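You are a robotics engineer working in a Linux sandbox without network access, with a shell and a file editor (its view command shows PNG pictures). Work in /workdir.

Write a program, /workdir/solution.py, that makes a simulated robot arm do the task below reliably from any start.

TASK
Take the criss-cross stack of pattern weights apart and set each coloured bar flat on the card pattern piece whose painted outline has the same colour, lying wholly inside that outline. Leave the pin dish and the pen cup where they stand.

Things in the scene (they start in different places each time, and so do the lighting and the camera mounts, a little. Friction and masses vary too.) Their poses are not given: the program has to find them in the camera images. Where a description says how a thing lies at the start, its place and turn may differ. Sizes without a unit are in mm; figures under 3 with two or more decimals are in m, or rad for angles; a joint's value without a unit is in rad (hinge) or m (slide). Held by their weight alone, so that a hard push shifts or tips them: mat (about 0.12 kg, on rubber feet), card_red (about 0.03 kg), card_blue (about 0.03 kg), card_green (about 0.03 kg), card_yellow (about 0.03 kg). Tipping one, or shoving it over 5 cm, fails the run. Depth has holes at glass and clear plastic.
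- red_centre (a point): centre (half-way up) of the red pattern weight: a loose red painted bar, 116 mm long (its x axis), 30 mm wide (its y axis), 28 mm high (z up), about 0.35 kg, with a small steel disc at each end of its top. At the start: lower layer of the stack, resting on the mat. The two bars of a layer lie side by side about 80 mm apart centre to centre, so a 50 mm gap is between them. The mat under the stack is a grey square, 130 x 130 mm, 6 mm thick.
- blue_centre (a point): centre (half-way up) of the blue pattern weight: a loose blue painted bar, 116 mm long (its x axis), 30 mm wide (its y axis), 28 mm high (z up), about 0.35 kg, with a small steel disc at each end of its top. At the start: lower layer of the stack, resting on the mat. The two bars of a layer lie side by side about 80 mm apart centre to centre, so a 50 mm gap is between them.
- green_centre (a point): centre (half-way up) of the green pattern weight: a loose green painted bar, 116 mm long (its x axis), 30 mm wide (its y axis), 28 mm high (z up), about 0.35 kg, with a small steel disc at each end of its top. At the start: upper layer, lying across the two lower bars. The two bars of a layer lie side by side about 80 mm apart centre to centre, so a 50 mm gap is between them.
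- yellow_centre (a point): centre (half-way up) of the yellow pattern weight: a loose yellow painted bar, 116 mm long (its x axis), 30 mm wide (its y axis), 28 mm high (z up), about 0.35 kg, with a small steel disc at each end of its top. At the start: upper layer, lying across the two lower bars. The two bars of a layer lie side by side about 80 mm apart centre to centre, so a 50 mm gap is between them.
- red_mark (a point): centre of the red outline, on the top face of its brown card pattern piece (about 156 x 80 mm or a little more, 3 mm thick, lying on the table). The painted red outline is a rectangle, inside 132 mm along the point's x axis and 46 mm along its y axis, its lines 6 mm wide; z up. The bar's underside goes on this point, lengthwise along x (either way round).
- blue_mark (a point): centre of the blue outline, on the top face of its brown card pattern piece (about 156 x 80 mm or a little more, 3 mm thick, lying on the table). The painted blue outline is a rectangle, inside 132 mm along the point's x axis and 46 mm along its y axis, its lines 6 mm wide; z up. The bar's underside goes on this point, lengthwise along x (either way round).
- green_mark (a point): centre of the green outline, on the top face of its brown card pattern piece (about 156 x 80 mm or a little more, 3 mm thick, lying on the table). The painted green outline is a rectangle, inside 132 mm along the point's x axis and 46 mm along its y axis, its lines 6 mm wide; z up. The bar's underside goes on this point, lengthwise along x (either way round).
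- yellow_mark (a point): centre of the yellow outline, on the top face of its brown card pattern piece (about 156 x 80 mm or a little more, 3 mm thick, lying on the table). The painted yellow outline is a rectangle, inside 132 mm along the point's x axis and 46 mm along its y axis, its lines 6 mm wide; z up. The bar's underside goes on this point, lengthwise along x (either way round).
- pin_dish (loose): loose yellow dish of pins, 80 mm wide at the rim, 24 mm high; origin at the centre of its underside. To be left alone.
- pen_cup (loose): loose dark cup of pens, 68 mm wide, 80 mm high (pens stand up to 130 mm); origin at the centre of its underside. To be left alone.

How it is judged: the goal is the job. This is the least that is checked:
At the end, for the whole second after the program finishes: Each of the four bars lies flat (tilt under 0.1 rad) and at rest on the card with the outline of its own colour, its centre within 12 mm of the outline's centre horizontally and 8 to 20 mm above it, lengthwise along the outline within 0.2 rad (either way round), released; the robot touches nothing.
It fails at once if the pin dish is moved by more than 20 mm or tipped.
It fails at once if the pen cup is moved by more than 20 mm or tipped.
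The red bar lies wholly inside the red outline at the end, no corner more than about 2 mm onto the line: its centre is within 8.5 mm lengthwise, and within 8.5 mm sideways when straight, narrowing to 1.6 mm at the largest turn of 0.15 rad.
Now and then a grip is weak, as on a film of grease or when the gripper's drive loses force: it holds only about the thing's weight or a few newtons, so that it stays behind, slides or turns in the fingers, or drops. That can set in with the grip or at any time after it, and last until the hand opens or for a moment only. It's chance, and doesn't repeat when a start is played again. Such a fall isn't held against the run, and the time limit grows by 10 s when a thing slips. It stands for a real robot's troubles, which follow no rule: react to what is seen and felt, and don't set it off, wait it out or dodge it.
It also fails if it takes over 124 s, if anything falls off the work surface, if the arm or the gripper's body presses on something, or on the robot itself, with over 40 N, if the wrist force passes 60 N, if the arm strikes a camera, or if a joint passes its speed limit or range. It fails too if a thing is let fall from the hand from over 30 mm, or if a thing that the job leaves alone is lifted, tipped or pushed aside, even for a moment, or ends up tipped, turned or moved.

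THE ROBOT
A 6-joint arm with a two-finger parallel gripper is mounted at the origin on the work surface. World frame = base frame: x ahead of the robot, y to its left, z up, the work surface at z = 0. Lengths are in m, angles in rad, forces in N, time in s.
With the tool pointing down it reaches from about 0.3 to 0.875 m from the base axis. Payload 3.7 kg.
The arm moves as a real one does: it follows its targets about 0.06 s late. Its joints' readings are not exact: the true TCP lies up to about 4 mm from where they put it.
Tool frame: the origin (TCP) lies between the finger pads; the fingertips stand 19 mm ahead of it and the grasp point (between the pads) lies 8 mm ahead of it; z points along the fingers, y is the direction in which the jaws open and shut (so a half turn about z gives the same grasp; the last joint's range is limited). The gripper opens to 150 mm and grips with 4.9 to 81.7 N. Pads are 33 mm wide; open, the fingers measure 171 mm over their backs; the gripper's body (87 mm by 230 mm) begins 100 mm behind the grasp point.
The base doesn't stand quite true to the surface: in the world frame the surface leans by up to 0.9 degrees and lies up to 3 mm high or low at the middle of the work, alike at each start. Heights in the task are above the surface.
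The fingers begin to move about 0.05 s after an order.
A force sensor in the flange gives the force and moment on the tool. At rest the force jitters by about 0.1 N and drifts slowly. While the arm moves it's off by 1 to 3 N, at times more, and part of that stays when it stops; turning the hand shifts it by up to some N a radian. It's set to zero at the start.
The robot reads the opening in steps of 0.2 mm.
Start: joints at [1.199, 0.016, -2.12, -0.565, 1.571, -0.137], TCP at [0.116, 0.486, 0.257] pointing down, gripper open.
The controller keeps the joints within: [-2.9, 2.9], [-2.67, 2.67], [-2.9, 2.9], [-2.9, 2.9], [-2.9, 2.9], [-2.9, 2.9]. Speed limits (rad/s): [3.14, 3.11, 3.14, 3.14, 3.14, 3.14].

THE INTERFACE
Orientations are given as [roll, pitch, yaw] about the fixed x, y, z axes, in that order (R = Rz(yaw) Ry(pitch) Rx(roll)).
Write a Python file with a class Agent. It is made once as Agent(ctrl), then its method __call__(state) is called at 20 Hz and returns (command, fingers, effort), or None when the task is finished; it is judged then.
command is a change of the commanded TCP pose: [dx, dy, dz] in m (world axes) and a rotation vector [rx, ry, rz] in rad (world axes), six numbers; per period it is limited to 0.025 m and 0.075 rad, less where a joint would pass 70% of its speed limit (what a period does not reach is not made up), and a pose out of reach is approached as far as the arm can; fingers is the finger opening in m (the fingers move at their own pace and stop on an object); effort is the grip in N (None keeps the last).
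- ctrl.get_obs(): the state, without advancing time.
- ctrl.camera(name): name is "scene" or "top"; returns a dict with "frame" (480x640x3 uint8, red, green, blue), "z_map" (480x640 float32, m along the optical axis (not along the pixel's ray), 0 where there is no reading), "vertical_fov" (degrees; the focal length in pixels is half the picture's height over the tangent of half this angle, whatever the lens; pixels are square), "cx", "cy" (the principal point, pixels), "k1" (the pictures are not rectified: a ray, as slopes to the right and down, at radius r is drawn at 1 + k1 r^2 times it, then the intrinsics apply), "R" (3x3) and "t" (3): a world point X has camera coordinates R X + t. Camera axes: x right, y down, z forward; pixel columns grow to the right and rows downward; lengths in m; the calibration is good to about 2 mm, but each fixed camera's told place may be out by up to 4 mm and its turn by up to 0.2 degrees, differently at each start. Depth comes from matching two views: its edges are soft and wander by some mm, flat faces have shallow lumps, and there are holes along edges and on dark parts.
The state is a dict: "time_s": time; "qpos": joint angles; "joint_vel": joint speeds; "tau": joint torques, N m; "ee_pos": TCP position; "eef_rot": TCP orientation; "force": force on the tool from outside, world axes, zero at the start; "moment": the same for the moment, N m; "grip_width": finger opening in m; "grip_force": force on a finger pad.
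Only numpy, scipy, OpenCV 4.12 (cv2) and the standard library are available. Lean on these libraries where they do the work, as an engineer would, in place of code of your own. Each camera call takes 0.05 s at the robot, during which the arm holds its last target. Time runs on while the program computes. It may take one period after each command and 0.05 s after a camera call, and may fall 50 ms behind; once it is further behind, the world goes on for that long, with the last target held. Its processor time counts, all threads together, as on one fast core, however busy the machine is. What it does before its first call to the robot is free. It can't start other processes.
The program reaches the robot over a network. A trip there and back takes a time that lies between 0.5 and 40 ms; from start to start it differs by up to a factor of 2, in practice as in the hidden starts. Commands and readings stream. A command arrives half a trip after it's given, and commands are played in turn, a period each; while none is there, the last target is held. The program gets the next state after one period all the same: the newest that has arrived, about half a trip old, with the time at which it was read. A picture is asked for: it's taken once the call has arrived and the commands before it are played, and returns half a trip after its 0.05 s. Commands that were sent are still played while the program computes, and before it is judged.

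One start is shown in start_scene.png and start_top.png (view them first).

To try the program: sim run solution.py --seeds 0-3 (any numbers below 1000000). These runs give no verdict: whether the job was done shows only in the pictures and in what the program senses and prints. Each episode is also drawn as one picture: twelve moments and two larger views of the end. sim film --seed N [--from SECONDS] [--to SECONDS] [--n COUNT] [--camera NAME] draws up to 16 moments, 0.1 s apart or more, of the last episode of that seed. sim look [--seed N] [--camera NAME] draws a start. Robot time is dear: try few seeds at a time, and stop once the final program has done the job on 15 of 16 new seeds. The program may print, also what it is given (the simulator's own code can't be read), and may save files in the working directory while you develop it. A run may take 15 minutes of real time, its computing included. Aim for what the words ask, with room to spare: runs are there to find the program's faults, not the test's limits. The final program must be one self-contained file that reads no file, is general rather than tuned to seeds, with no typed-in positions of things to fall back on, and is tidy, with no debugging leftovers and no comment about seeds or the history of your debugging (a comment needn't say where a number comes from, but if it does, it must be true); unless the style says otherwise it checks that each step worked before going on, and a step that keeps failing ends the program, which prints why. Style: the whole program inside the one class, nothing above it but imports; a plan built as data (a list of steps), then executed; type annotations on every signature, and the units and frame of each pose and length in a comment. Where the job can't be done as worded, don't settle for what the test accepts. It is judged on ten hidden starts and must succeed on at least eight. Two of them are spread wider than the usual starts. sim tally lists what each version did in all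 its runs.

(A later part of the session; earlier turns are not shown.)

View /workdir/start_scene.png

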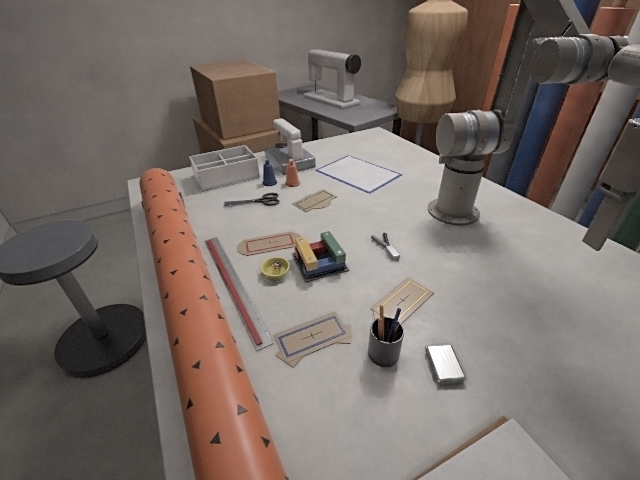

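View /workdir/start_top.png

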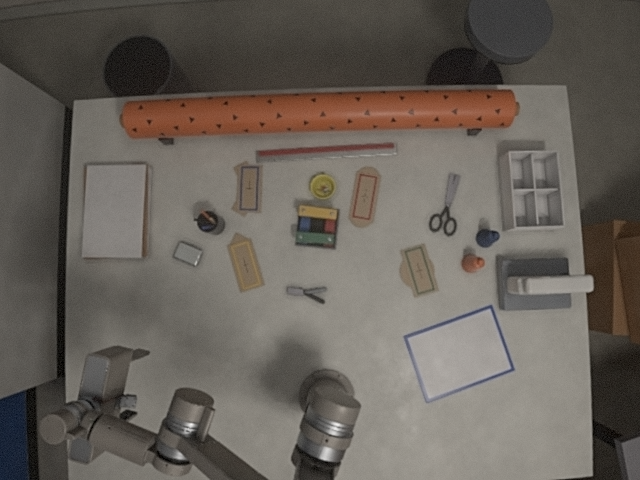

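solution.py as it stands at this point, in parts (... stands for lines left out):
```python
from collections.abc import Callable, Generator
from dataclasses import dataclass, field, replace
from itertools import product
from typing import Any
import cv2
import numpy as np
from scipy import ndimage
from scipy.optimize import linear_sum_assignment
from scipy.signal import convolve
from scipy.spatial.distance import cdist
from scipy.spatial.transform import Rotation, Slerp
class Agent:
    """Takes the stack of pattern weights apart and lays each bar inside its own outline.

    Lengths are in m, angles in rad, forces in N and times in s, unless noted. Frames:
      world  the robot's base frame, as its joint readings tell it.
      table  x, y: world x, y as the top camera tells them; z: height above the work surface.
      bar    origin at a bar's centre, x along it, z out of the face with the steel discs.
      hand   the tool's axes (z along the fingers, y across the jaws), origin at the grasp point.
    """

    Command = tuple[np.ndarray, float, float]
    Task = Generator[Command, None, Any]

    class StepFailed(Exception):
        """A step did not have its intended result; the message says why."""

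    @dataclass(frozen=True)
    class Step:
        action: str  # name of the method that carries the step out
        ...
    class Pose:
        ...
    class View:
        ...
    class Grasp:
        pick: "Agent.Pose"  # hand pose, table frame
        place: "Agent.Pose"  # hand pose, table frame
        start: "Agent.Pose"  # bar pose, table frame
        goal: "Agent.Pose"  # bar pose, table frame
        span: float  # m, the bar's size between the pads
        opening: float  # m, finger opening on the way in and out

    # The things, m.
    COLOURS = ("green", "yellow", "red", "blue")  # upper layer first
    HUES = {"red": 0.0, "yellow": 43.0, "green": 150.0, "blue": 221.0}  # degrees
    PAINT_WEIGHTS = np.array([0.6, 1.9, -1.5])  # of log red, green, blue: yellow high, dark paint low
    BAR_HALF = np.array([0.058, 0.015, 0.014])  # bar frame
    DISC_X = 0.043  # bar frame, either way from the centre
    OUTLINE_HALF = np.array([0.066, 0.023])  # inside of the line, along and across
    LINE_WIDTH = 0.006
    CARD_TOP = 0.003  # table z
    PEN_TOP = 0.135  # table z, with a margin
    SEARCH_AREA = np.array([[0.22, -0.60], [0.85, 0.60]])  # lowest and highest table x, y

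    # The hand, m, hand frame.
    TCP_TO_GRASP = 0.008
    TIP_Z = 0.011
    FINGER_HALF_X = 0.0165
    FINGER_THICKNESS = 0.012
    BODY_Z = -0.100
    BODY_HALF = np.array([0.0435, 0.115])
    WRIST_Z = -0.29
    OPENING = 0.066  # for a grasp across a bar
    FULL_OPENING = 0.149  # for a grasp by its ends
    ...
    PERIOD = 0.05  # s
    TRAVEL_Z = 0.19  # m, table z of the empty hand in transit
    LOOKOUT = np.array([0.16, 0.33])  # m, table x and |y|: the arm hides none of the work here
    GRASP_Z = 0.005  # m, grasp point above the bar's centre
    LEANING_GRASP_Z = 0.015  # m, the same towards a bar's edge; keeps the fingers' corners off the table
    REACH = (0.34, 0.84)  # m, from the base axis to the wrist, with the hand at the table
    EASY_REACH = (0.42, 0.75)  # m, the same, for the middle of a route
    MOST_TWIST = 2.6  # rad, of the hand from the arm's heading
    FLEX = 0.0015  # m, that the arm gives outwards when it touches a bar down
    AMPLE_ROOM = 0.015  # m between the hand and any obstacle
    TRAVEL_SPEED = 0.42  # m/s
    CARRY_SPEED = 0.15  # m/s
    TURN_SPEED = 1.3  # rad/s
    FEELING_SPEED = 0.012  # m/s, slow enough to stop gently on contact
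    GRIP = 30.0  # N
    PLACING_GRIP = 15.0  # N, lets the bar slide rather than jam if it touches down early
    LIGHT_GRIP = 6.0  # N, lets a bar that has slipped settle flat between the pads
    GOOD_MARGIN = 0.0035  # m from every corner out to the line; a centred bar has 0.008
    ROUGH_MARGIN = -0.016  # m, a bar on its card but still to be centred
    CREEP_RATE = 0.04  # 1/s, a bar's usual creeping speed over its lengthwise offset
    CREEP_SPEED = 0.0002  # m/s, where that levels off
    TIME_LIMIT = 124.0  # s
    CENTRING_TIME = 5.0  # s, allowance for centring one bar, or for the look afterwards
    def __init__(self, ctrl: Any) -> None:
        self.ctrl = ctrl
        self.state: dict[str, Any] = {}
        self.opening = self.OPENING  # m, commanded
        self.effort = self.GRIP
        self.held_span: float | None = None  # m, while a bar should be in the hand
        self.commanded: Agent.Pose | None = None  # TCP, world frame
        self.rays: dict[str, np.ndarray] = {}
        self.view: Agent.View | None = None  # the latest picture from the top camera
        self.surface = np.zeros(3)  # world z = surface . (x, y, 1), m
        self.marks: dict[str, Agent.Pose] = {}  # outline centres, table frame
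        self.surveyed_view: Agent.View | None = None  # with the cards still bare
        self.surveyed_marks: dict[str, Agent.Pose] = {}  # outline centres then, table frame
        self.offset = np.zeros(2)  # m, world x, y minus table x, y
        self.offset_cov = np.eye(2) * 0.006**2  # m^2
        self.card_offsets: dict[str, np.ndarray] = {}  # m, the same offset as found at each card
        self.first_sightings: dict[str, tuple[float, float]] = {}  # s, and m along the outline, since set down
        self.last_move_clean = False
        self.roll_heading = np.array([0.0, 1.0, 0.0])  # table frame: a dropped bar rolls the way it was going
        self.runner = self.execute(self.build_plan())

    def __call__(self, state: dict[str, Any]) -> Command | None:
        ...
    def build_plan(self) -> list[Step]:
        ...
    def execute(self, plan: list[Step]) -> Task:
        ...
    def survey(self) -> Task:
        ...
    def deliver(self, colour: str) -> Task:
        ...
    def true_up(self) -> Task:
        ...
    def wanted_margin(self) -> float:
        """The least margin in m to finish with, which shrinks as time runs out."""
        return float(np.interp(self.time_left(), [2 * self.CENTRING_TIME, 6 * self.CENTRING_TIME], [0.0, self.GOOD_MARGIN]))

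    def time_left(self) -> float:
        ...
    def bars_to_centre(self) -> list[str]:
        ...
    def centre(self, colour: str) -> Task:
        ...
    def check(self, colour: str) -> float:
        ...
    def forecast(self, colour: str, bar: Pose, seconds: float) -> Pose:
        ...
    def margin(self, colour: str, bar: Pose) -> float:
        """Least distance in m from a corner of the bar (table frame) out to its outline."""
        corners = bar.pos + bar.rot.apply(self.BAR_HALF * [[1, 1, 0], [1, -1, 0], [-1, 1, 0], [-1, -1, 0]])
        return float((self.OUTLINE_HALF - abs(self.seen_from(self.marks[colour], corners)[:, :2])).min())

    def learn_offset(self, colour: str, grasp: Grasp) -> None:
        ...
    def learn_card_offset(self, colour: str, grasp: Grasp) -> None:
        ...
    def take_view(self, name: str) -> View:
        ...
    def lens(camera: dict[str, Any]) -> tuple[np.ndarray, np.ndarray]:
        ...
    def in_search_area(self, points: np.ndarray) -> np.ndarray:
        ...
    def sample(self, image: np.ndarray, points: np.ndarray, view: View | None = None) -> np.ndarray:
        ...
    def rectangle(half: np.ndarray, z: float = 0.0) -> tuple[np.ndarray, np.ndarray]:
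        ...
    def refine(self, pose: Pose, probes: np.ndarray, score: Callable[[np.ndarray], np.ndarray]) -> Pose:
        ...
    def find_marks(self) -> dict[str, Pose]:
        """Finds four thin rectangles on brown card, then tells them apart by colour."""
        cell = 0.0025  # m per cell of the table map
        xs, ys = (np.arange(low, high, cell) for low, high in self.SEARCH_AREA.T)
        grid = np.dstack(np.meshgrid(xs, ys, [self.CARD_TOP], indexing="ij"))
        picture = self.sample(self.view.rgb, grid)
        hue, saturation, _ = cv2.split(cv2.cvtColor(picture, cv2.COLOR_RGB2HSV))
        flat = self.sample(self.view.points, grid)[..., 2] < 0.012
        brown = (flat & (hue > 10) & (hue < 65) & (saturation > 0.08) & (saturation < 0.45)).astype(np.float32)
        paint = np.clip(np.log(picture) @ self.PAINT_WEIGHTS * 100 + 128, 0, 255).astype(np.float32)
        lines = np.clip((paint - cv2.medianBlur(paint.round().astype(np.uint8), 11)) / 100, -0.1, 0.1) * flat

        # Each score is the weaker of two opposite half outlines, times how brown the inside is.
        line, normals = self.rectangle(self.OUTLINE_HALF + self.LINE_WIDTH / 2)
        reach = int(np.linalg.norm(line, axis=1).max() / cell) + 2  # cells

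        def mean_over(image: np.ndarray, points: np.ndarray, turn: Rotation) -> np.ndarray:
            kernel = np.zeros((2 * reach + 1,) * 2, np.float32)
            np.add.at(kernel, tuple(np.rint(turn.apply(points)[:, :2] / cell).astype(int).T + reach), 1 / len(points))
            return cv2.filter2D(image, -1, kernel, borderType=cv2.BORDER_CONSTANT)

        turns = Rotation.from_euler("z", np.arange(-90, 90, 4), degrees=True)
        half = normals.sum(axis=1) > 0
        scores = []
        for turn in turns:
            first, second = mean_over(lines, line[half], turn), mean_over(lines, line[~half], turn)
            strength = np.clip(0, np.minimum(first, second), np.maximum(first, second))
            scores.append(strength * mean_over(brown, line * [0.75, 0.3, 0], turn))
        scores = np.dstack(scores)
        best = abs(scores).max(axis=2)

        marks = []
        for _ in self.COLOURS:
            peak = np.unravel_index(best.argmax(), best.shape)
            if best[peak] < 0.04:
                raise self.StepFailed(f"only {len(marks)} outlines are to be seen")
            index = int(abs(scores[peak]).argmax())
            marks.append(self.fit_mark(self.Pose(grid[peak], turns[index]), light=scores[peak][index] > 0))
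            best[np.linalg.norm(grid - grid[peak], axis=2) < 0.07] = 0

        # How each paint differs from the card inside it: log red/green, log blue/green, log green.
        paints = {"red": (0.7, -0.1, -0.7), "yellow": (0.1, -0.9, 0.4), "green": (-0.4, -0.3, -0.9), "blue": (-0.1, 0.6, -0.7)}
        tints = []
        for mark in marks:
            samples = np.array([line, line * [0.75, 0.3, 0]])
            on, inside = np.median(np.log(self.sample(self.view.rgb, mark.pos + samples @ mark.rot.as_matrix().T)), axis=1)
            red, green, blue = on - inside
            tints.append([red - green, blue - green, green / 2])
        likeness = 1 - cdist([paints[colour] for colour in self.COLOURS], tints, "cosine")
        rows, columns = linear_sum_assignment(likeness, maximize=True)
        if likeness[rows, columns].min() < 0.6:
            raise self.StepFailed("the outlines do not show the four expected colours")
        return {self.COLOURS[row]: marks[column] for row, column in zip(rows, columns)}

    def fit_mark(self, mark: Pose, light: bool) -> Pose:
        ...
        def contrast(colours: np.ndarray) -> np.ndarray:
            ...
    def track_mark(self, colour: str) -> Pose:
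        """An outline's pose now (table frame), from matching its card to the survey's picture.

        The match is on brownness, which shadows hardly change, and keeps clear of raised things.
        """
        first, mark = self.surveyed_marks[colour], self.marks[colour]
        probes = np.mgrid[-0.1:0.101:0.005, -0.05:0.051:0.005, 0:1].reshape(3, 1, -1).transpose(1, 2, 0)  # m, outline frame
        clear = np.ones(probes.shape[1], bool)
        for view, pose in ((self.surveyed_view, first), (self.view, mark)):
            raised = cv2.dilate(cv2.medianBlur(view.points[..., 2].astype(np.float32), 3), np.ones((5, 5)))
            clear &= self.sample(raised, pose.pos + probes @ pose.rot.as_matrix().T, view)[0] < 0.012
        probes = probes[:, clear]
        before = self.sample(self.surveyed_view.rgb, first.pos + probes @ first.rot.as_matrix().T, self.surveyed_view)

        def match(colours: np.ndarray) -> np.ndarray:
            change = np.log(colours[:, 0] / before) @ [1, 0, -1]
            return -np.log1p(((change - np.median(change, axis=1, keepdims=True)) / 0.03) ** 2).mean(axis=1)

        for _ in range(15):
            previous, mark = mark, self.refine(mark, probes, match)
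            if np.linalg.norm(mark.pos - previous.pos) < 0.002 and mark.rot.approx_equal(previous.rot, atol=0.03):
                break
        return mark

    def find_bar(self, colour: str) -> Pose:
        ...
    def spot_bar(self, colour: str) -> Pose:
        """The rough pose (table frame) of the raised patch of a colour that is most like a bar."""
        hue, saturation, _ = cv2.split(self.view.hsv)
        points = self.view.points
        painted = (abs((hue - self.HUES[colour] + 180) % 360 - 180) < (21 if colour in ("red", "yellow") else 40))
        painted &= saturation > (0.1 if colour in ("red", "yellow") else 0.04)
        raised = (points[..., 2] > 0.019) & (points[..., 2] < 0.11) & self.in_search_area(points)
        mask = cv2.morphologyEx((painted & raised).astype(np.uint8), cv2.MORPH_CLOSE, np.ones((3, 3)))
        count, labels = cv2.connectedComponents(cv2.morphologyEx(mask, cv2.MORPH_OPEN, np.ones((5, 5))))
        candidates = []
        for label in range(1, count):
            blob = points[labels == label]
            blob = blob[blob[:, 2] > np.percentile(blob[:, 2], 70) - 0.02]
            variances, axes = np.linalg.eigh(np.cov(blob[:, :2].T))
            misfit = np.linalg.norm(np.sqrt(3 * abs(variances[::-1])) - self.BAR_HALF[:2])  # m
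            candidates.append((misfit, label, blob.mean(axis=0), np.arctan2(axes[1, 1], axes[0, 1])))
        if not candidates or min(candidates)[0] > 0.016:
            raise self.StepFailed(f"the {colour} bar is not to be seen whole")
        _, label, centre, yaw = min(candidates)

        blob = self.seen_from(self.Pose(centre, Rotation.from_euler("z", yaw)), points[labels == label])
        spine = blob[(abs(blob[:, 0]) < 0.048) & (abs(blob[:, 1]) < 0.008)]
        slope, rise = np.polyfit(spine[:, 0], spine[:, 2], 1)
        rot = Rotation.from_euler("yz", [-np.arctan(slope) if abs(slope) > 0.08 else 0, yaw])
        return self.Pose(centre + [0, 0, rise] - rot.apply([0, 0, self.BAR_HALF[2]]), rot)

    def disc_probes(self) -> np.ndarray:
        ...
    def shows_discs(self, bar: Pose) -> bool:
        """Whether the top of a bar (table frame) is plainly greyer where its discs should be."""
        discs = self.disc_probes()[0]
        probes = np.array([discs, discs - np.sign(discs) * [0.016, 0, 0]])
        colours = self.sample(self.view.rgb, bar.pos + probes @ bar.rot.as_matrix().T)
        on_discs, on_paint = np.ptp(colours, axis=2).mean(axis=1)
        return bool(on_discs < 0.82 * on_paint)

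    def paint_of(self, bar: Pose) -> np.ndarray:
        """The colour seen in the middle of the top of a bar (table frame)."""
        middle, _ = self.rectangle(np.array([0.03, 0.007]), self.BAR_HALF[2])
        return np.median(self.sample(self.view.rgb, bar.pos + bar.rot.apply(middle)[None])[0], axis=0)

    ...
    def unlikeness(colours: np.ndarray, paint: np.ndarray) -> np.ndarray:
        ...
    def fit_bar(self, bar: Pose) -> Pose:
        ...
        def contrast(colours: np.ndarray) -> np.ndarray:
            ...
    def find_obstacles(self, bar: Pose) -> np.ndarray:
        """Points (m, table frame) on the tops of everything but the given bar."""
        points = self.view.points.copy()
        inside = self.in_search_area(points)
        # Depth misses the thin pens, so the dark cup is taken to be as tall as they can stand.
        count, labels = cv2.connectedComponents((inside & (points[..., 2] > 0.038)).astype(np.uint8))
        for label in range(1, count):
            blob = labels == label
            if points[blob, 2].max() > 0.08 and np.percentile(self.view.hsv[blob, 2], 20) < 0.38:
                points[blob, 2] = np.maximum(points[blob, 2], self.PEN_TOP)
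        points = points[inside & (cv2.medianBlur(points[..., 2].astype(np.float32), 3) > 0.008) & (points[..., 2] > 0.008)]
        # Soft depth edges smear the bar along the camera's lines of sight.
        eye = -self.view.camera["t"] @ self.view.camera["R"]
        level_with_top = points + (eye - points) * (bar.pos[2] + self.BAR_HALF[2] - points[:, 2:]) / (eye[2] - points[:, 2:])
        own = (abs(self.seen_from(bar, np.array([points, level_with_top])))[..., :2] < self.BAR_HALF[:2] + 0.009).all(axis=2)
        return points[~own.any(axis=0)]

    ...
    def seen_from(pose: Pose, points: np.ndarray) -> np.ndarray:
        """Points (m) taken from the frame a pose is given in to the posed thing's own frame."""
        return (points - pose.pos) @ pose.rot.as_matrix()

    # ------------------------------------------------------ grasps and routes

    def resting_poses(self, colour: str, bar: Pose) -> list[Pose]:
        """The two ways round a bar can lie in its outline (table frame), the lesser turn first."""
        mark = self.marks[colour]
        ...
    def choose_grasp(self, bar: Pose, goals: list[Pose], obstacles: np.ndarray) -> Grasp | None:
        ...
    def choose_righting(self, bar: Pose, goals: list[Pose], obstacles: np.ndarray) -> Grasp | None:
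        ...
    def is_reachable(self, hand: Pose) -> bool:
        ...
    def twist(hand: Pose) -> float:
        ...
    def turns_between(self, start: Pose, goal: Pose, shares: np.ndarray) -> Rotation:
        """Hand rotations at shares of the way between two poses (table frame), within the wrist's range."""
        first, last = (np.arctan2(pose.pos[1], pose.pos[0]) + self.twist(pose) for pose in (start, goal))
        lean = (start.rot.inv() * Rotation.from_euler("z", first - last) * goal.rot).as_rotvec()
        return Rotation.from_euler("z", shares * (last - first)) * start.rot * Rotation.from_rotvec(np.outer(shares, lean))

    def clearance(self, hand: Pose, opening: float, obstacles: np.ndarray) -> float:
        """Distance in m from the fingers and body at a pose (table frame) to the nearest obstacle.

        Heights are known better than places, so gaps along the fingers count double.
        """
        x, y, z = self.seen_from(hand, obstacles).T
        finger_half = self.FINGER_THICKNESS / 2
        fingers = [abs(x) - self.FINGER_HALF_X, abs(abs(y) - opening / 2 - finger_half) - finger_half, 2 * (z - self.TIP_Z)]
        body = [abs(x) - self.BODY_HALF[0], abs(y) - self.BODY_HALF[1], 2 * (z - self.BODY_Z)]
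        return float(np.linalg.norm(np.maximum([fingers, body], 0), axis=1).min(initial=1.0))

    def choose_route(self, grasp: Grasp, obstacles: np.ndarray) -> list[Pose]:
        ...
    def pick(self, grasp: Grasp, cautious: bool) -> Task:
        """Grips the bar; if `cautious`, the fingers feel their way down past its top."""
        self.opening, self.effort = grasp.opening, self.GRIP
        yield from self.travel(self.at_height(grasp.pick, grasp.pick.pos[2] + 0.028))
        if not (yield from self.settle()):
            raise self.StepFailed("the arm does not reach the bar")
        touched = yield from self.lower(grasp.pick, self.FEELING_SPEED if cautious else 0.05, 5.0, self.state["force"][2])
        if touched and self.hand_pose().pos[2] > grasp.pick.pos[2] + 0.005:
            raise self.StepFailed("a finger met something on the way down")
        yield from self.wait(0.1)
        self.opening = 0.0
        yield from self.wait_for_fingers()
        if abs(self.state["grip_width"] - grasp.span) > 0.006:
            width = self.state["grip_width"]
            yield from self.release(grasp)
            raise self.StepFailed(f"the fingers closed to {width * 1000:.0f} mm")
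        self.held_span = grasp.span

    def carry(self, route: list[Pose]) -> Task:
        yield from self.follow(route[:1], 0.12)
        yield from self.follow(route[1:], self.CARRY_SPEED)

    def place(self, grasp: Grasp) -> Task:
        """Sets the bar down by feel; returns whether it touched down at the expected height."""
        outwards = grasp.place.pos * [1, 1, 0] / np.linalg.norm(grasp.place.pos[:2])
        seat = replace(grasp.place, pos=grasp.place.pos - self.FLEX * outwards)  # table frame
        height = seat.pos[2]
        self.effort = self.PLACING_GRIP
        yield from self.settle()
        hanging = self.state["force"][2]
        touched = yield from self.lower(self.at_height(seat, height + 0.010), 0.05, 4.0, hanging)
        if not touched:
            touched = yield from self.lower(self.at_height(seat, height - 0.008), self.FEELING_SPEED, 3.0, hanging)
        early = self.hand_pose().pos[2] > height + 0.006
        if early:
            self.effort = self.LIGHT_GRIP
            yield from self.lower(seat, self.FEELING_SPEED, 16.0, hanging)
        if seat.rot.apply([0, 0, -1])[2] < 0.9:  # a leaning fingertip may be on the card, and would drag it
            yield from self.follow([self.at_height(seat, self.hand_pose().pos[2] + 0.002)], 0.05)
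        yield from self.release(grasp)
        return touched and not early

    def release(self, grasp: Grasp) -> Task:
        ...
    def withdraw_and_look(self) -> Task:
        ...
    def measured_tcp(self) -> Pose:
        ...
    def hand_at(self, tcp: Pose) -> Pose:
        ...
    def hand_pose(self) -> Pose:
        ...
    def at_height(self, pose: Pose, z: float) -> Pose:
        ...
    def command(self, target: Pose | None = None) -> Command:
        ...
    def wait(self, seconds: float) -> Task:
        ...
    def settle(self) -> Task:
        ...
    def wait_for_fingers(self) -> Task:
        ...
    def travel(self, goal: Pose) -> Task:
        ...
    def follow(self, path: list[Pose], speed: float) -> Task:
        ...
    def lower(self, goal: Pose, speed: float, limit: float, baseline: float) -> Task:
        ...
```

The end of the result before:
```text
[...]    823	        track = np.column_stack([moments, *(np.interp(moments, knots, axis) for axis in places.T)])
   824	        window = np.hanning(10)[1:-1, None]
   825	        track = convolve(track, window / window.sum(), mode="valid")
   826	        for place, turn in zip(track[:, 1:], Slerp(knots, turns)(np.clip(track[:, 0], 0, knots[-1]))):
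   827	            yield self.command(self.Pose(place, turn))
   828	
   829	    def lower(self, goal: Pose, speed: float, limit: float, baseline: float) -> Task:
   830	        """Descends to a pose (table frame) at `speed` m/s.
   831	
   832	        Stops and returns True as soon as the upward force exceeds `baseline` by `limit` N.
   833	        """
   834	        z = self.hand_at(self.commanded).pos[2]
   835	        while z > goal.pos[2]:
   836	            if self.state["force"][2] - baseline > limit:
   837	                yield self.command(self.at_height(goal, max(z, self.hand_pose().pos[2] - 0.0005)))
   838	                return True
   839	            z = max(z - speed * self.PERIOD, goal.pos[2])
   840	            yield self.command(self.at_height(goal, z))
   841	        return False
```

```bash
cd /workdir; python3 - <<'E'
s=open('solution.py').read()
def rep(a,b):
    global s
    assert a in s,a
    s=s.replace(a,b)
def cut(a,b,new):
    global s
    i=s.index(a);j=s.index(b,i);s=s[:i]+new+s[j:]
rep("        return float(np.interp(self.time_left(), [2 * self.CENTRING_TIME, 6 * self.CENTRING_TIME], [0.0, self.GOOD_MARGIN]))","        return float(np.interp(self.time_left() / self.CENTRING_TIME, [2, 6], [0.0, self.GOOD_MARGIN]))")
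cut("\n        # How each paint differs","        likeness =",'''        return self.name_marks(marks)

    def name_marks(self, marks: list[Pose]) -> dict[str, Pose]:
        """Gives each outline (table frame) the colour whose tint its line has, no colour twice."""
        line, _ = self.rectangle(self.OUTLINE_HALF + self.LINE_WIDTH / 2)
        probes = np.array([line, line * self.BARE_INSIDE])
        tints = []
        for mark in marks:
            colours = self.sample(self.view.rgb, self.placed(mark, probes))
            on, inside = np.median(np.log(colours), axis=1)
            red, green, blue = on - inside
            tints.append([red - green, blue - green, green / 2])
''')
rep("[paints[colour] for","[self.LINE_TINTS[colour] for")
rep("line * [0.75, 0.3, 0], turn","line * self.BARE_INSIDE, turn")
rep('''        """Finds four thin rectangles on brown card, then tells them apart by colour."""''','''        """The outlines' poses (table frame): the four clearest thin rectangles on brown card."""''')
cut("    # The things, m.","    BAR_HALF =",'''    # Colours.
    COLOURS = ("green", "yellow", "red", "blue")  # upper layer first
    BAR_PAINTS = {  # hue and its tolerance in degrees, least saturation
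        "red": (0, 21, 0.1), "yellow": (43, 21, 0.1), "green": (150, 40, 0.04), "blue": (221, 40, 0.04)}
    LINE_TINTS = {  # direction from card to line in log red/green, log blue/green, half of log green
        "red": (0.7, -0.1, -0.7), "yellow": (0.1, -0.9, 0.4), "green": (-0.4, -0.3, -0.9), "blue": (-0.1, 0.6, -0.7)}
    PAINT_WEIGHTS = np.array([0.6, 1.9, -1.5])  # of log red, green, blue: yellow high, dark paint low

    # The things, m.
''')
rep("    LINE_WIDTH = 0.006\n","    LINE_WIDTH = 0.006\n    BARE_INSIDE = np.array([0.75, 0.3, 0])  # no unit: shrinks an outline onto the bare card within it\n")
cut("        painted = (abs((hue","        raised = (points",'''        paint_hue, tolerance, least_saturation = self.BAR_PAINTS[colour]
        painted = (abs((hue - paint_hue + 180) % 360 - 180) < tolerance) & (saturation > least_saturation)
''')
rep("        probes = np.mgrid[-0.1:0.101:0.005, -0.05:0.051:0.005, 0:1].reshape(3, 1, -1).transpose(1, 2, 0)  # m, outline frame\n","        probes = np.mgrid[-0.1:0.101:0.005, -0.05:0.051:0.005, 0:1].reshape(3, -1).T[None]  # m, outline frame\n")
rep("pose.pos + probes @ pose.rot.as_matrix().T","self.placed(pose, probes)")
rep("first.pos + probes @ first.rot.as_matrix().T","self.placed(first, probes)")
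rep("bar.pos + probes @ bar.rot.as_matrix().T","self.placed(bar, probes)")
rep("bar.pos + bar.rot.apply(middle)[None]","self.placed(bar, middle[None])")
rep("corners = bar.pos + bar.rot.apply(self.BAR_HALF","corners = self.placed(bar, self.BAR_HALF")
rep('''        return (points - pose.pos) @ pose.rot.as_matrix()
''','''        return (points - pose.pos) @ pose.rot.as_matrix()

    @staticmethod
    def placed(pose: Pose, points: np.ndarray) -> np.ndarray:
        """Points (m) taken from a posed thing's own frame to the frame its pose is given in."""
        return pose.pos + points @ pose.rot.as_matrix().T
''')
cut("        points = points[inside & (cv2","        return points[~own",'''        despeckled = np.minimum(points[..., 2], cv2.medianBlur(points[..., 2].astype(np.float32), 3))
        points = points[inside & (despeckled > 0.008)]
        # Soft depth edges smear the bar along the camera's lines of sight.
        to_camera = -self.view.camera["t"] @ self.view.camera["R"] - points
        level_with_top = points + to_camera * (bar.pos[2] + self.BAR_HALF[2] - points[:, 2:]) / to_camera[:, 2:]
        on_bar = self.seen_from(bar, np.array([points, level_with_top]))
        own = (abs(on_bar[..., :2]) < self.BAR_HALF[:2] + 0.009).all(axis=2)
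''')
rep('''        return Rotation.from_euler("z", shares * (last - first)) * start.rot *''','''        spin = Rotation.from_euler("z", shares * (last - first))
        return spin * start.rot *''')
cut("        finger_half =","        body = [",'''        half = self.FINGER_THICKNESS / 2
        fingers = [abs(x) - self.FINGER_HALF_X, abs(abs(y) - opening / 2 - half) - half, 2 * (z - self.TIP_Z)]
''')
rep('''        touched = yield from self.lower(grasp.pick, self.FEELING_SPEED if cautious else 0.05,''','''        speed = self.FEELING_SPEED if cautious else self.LOWERING_SPEED
        touched = yield from self.lower(grasp.pick, speed,''')
rep("height + 0.010), 0.05,","height + 0.010), self.LOWERING_SPEED,")
rep("+ 0.002)], 0.05)","+ 0.002)], self.LOWERING_SPEED)")
rep("    FEELING_SPEED =","    LOWERING_SPEED = 0.05  # m/s\n    FEELING_SPEED =")
rep("            self.effort = self.LIGHT_GRIP\n","            self.effort = self.LIGHT_GRIP\n            yield from self.wait(0.25)\n")
rep("            yield from self.follow([self.at_height(seat, self.hand_pose().pos[2] + 0.002)], self.LOWERING_SPEED)","            clear = self.at_height(seat, self.hand_pose().pos[2] + 0.002)\n            yield from self.follow([clear], self.LOWERING_SPEED)")
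rep('''    def carry(self, route: list[Pose]) -> Task:
''','''    def carry(self, route: list[Pose]) -> Task:
        """Lifts the bar to the start of a route (hand poses, table frame) and follows it."""
''')
rep("      hand   the tool's","      outline  origin at an outline's centre on its card, x along it, z up.\n      hand   the tool's")
for k in('world ','table ','bar   ','hand  '): rep("      "+k+" ","      "+k+"   ")
rep("    Command = tuple[np.ndarray, float, float]\n","    Command = tuple[np.ndarray, float, float]  # TCP change (m, rad, world axes), opening (m), grip (N)\n")
rep("    Task = Generator[Command, None, Any]\n","    Task = Generator[Command, None, Any]  # yields one command per period\n")
rep("        self.rays: dict[str, np.ndarray] = {}\n","        self.rays: dict[str, np.ndarray] = {}  # per camera and pixel, camera frame, z = 1\n")
rep("    Lengths are in m, angles","    Lengths are in m, angles")
open('solution.py','w').write(s)
E
awk 'length>120{print FNR": "length}' solution.py; sed -n 15,27p solution.py; OMP_NUM_THREADS=1 python3 off.py | grep -c ' bar'
cat > droptail.py <<'E'
    def carry(s,r):
        s.phase='carry';s.seen=getattr(s,"seen",[]);first=s.cur not in s.seen;s.seen.append(s.cur)
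        if not first or (s.COLOURS.index(s.cur)+s.id)%2:
            yield from _Base.carry(s,r);return
        yield from s.follow(r[:1],0.12)
        g=np.random.default_rng(s.id+len(s.seen));k=g.integers(2,24);n=g.integers(1,3);print('   loosen',k,n)
        for i,c in enumerate(s.follow(r[1:],s.CARRY_SPEED)):
            yield (c[0],s.held_span+0.0006,c[2]) if k<=i<k+n else c
    def deliver(s,c):
        s.cur=c;yield from _Base.deliver(s,c)
E
cat solution.py logtail.py droptail.py > dbg.py; sim run dbg.py --seeds 12-14
```

```text
class Agent:
    """Takes the stack of pattern weights apart and lays each bar inside its own outline.

    Lengths are in m, angles in rad, forces in N and times in s, unless noted. Frames:
      world    the robot's base frame, as its joint readings tell it.
      table    x, y: world x, y as the top camera tells them; z: height above the work surface.
      bar      origin at a bar's centre, x along it, z out of the face with the steel discs.
      outline  origin at an outline's centre on its card, x along it, z up.
      hand     the tool's axes (z along the fingers, y across the jaws), origin at the grasp point.
    """

    Command = tuple[np.ndarray, float, float]  # TCP change (m, rad, world axes), opening (m), grip (N)
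    Task = Generator[Command, None, Any]  # yields one command per period
0
seed 12: stopped at 66.78 s: the force at the wrist passed 60 N (66.78 s, 1.21 s of it while the program computed)
  peaks (forces smoothed over 0.04 s; joint_speed as a share of its limit): {'wrist_N': 60.07, 'joint_speed': 0.47}
  printed:
    0.1 pick [0.62  0.072 0.052] [ 0.486 -0.348  0.022] 0.03 0.066 lean [-0.  0.  1.] [0. 0. 1.]
       seat err [-1.2  0.8 -3.5] True
       err green [-1.9  4.4] offset [0. 0.]
    17.2 pick [0.547 0.11  0.051] [0.637 0.23  0.022] 0.116 0.149 lean [0. 0. 1.] [ 0. -0.  1.]
       loosen 5 1
       seat err [-1.6 -0.5  8.2] False
    28.1 pick [0.6   0.129 0.024] [ 0.606 -0.111  0.022] 0.03 0.066 lean [0. 0. 1.] [0. 0. 1.]
       seat err [-1.2  0.2  3. ] True
       err red [-1.1 -0.2] offset [-2.3 -3.9]
    41.1 pick [0.566 0.054 0.024] [0.544 0.33  0.022] 0.03 0.058 lean [0. 0. 1.] [-0.  0.  1.]
       loosen 22 1
       seat err [-1.3 -0.9 11.4] False
    52.2 pick [0.542 0.328 0.02 ] [0.545 0.33  0.02 ] 0.03 0.066 lean [-0.  0.  1.] [-0.  0.  1.]
    56.7 pick [0.624 0.226 0.02 ] [0.637 0.23  0.02 ] 0.116 0.149 lean [-0.  0.  1.] [-0.  0.  1.]
    62.6 pick [ 0.601 -0.11   0.02 ] [ 0.606 -0.112  0.02 ] 0.03 0.066 lean [0. 0. 1.] [0. 0. 1.]
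seed 13: ran (73.13 s, 1.16 s of it while the program computed)
  peaks (forces smoothed over 0.04 s; joint_speed as a share of its limit): {'wrist_N': 22.28, 'joint_speed': 0.65}
  printed:
    0.0 pick [0.705 0.083 0.053] [0.427 0.275 0.022] 0.03 0.066 lean [ 0. -0.  1.] [0. 0. 1.]
       loosen 6 1
       seat err [-1.3 -1.   0.3] False
    18.5 pick [0.626 0.089 0.052] [ 0.47  -0.011  0.022] 0.03 0.066 lean [-0.  0.  1.] [-0.  0.  1.]
       seat err [-1.5  0.  -2.2] True
       err yellow [-5.2  4.1] offset [0. 0.]
    30.9 pick [0.662 0.046 0.024] [ 0.339 -0.298  0.022] 0.03 0.066 lean [0. 0. 1.] [0. 0. 1.]
       loosen 11 1
       seat err [-0.9  1.   0.5] False
    42.9 pick [0.671 0.125 0.025] [ 0.519 -0.204  0.022] 0.03 0.066 lean [0. 0. 1.] [-0.  0.  1.]
       seat err [-1.3  0.6  3.9] True
       err blue [1.  0.4] offset [ 1.3 -4. ]
    56.2 pick [ 0.342 -0.299  0.021] [ 0.338 -0.297  0.021] 0.03 0.066 lean [0. 0. 1.] [0. 0. 1.]
    60.2 pick [ 0.459 -0.006  0.023] [ 0.47  -0.011  0.023] 0.03 0.066 lean [-0.  0.  1.] [0. 0. 1.]
    65.1 pick [0.442 0.277 0.022] [0.426 0.275 0.022] 0.03 0.066 lean [0. 0. 1.] [0. 0. 1.]
       err red [-1.1  1.2] offset [ 1.1 -4.3]
       err yellow [0.4 0.3] offset [ 1.1 -4.3]
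       err green [ 1.4 -0.8] offset [ 1.1 -4.3]
    Margins to the lines in mm: green 6.2, yellow 7.6, red 6.0, blue 6.0
    Done after 71.7 s.
    id 5910
seed 14: ran (97.41 s, 1.32 s of it while the program computed)
  peaks (forces smoothed over 0.04 s; joint_speed as a share of its limit): {'wrist_N': 11.56, 'joint_speed': 0.66}
  printed:
    0.0 pick [0.533 0.232 0.052] [ 0.668 -0.235  0.022] 0.03 0.066 lean [0. 0. 1.] [-0.  0.  1.]
       loosen 18 2
    9.0 s, deliver green: the bar slipped out of the fingers
    10.9 pick [0.518 0.086 0.024] [ 0.668 -0.235  0.022] 0.03 0.066 lean [0. 0. 1.] [-0.  0.  1.]
       seat err [-1.2  0.6  2.4] True
    25.0 s, deliver green: the bar does not lie flat on its card with its discs up
    25.3 pick [ 0.675 -0.237  0.029] [ 0.668 -0.246  0.028] 0.116 0.149 lean [-0.1 -0.7  0.7] [ 0.  -0.7  0.7]
       seat err [-1.2  0.6  3.7] True
    38.9 pick [0.461 0.199 0.052] [ 0.431 -0.374  0.022] 0.03 0.066 lean [0. 0. 1.] [0. 0. 1.]
       seat err [-0.9  1.  -1. ] True
       err yellow [7.4 4.5] offset [0. 0.]
    51.8 pick [0.499 0.174 0.025] [0.525 0.073 0.022] 0.03 0.066 lean [-0.  0.  1.] [-0.  0.  1.]
       loosen 17 1
       seat err [-1.2  0.2  6.2] False
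    61.5 pick [0.48  0.249 0.025] [ 0.55  -0.097  0.022] 0.03 0.066 lean [-0.  0.  1.] [0. 0. 1.]
       seat err [-1.3  0.4 -0.7] True
       err blue [ 0.5 -4. ] offset [-3.9 -5.1]
    74.6 pick [ 0.445 -0.372  0.021] [ 0.431 -0.374  0.021] 0.03 0.066 lean [0. 0. 1.] [0. 0. 1.]
    79.2 pick [ 0.658 -0.23   0.021] [ 0.668 -0.235  0.021] 0.03 0.066 lean [-0.  0.  1.] [-0.  0.  1.]
    84.8 pick [ 0.551 -0.1    0.021] [ 0.55  -0.097  0.021] 0.03 0.066 lean [0. 0. 1.] [0. 0. 1.]
    89.1 pick [0.541 0.077 0.021] [0.536 0.075 0.021] 0.03 0.066 lean [-0.  0.  1.] [-0.  0.  1.]
       err yellow [-3.2 -0.2] offset [-4.2 -2.9]
       err green [2.7 1.8] offset [-4.2 -2.9]
       err blue [0.2 1.4] offset [-4.2 -2.9]
       err red [-1.   3.8] offset [-4.2 -2.9]
    95.6 s, true_up: a bar is too near its line (margins in mm: green 5.3, yellow 4.7, red 3.2, blue 6.4)
    Margins to the lines in mm: green 4.9, yellow 4.6, red 3.6, blue 6.3
    Done after 96.0 s.
    id 31032
seed 12 drawn, picture: /workdir/pics/film_32_12.png
seed 13 drawn, picture: /workdir/pics/film_32_13.png
seed 14 drawn, picture: /workdir/pics/film_32_14.png
3 run
Traceback (most recent call last):
  File "/workdir/off.py", line 14, in <module>
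    a.view=a.take_view('top');t1=time.process_time();a.marks=a.find_marks();t2=time.process_time()
           ~~~~~~~~~~~^^^^^^^
  File "/workdir/solution.py", line 344, in take_view
    return self.View(camera, plane, rgb, cv2.cvtColor(rgb, cv2.COLOR_RGB2HSV), points, self.state["time_s"])
                                                                                       ~~~~~~~~~~^^^^^^^^^^
KeyError: 'time_s'
```

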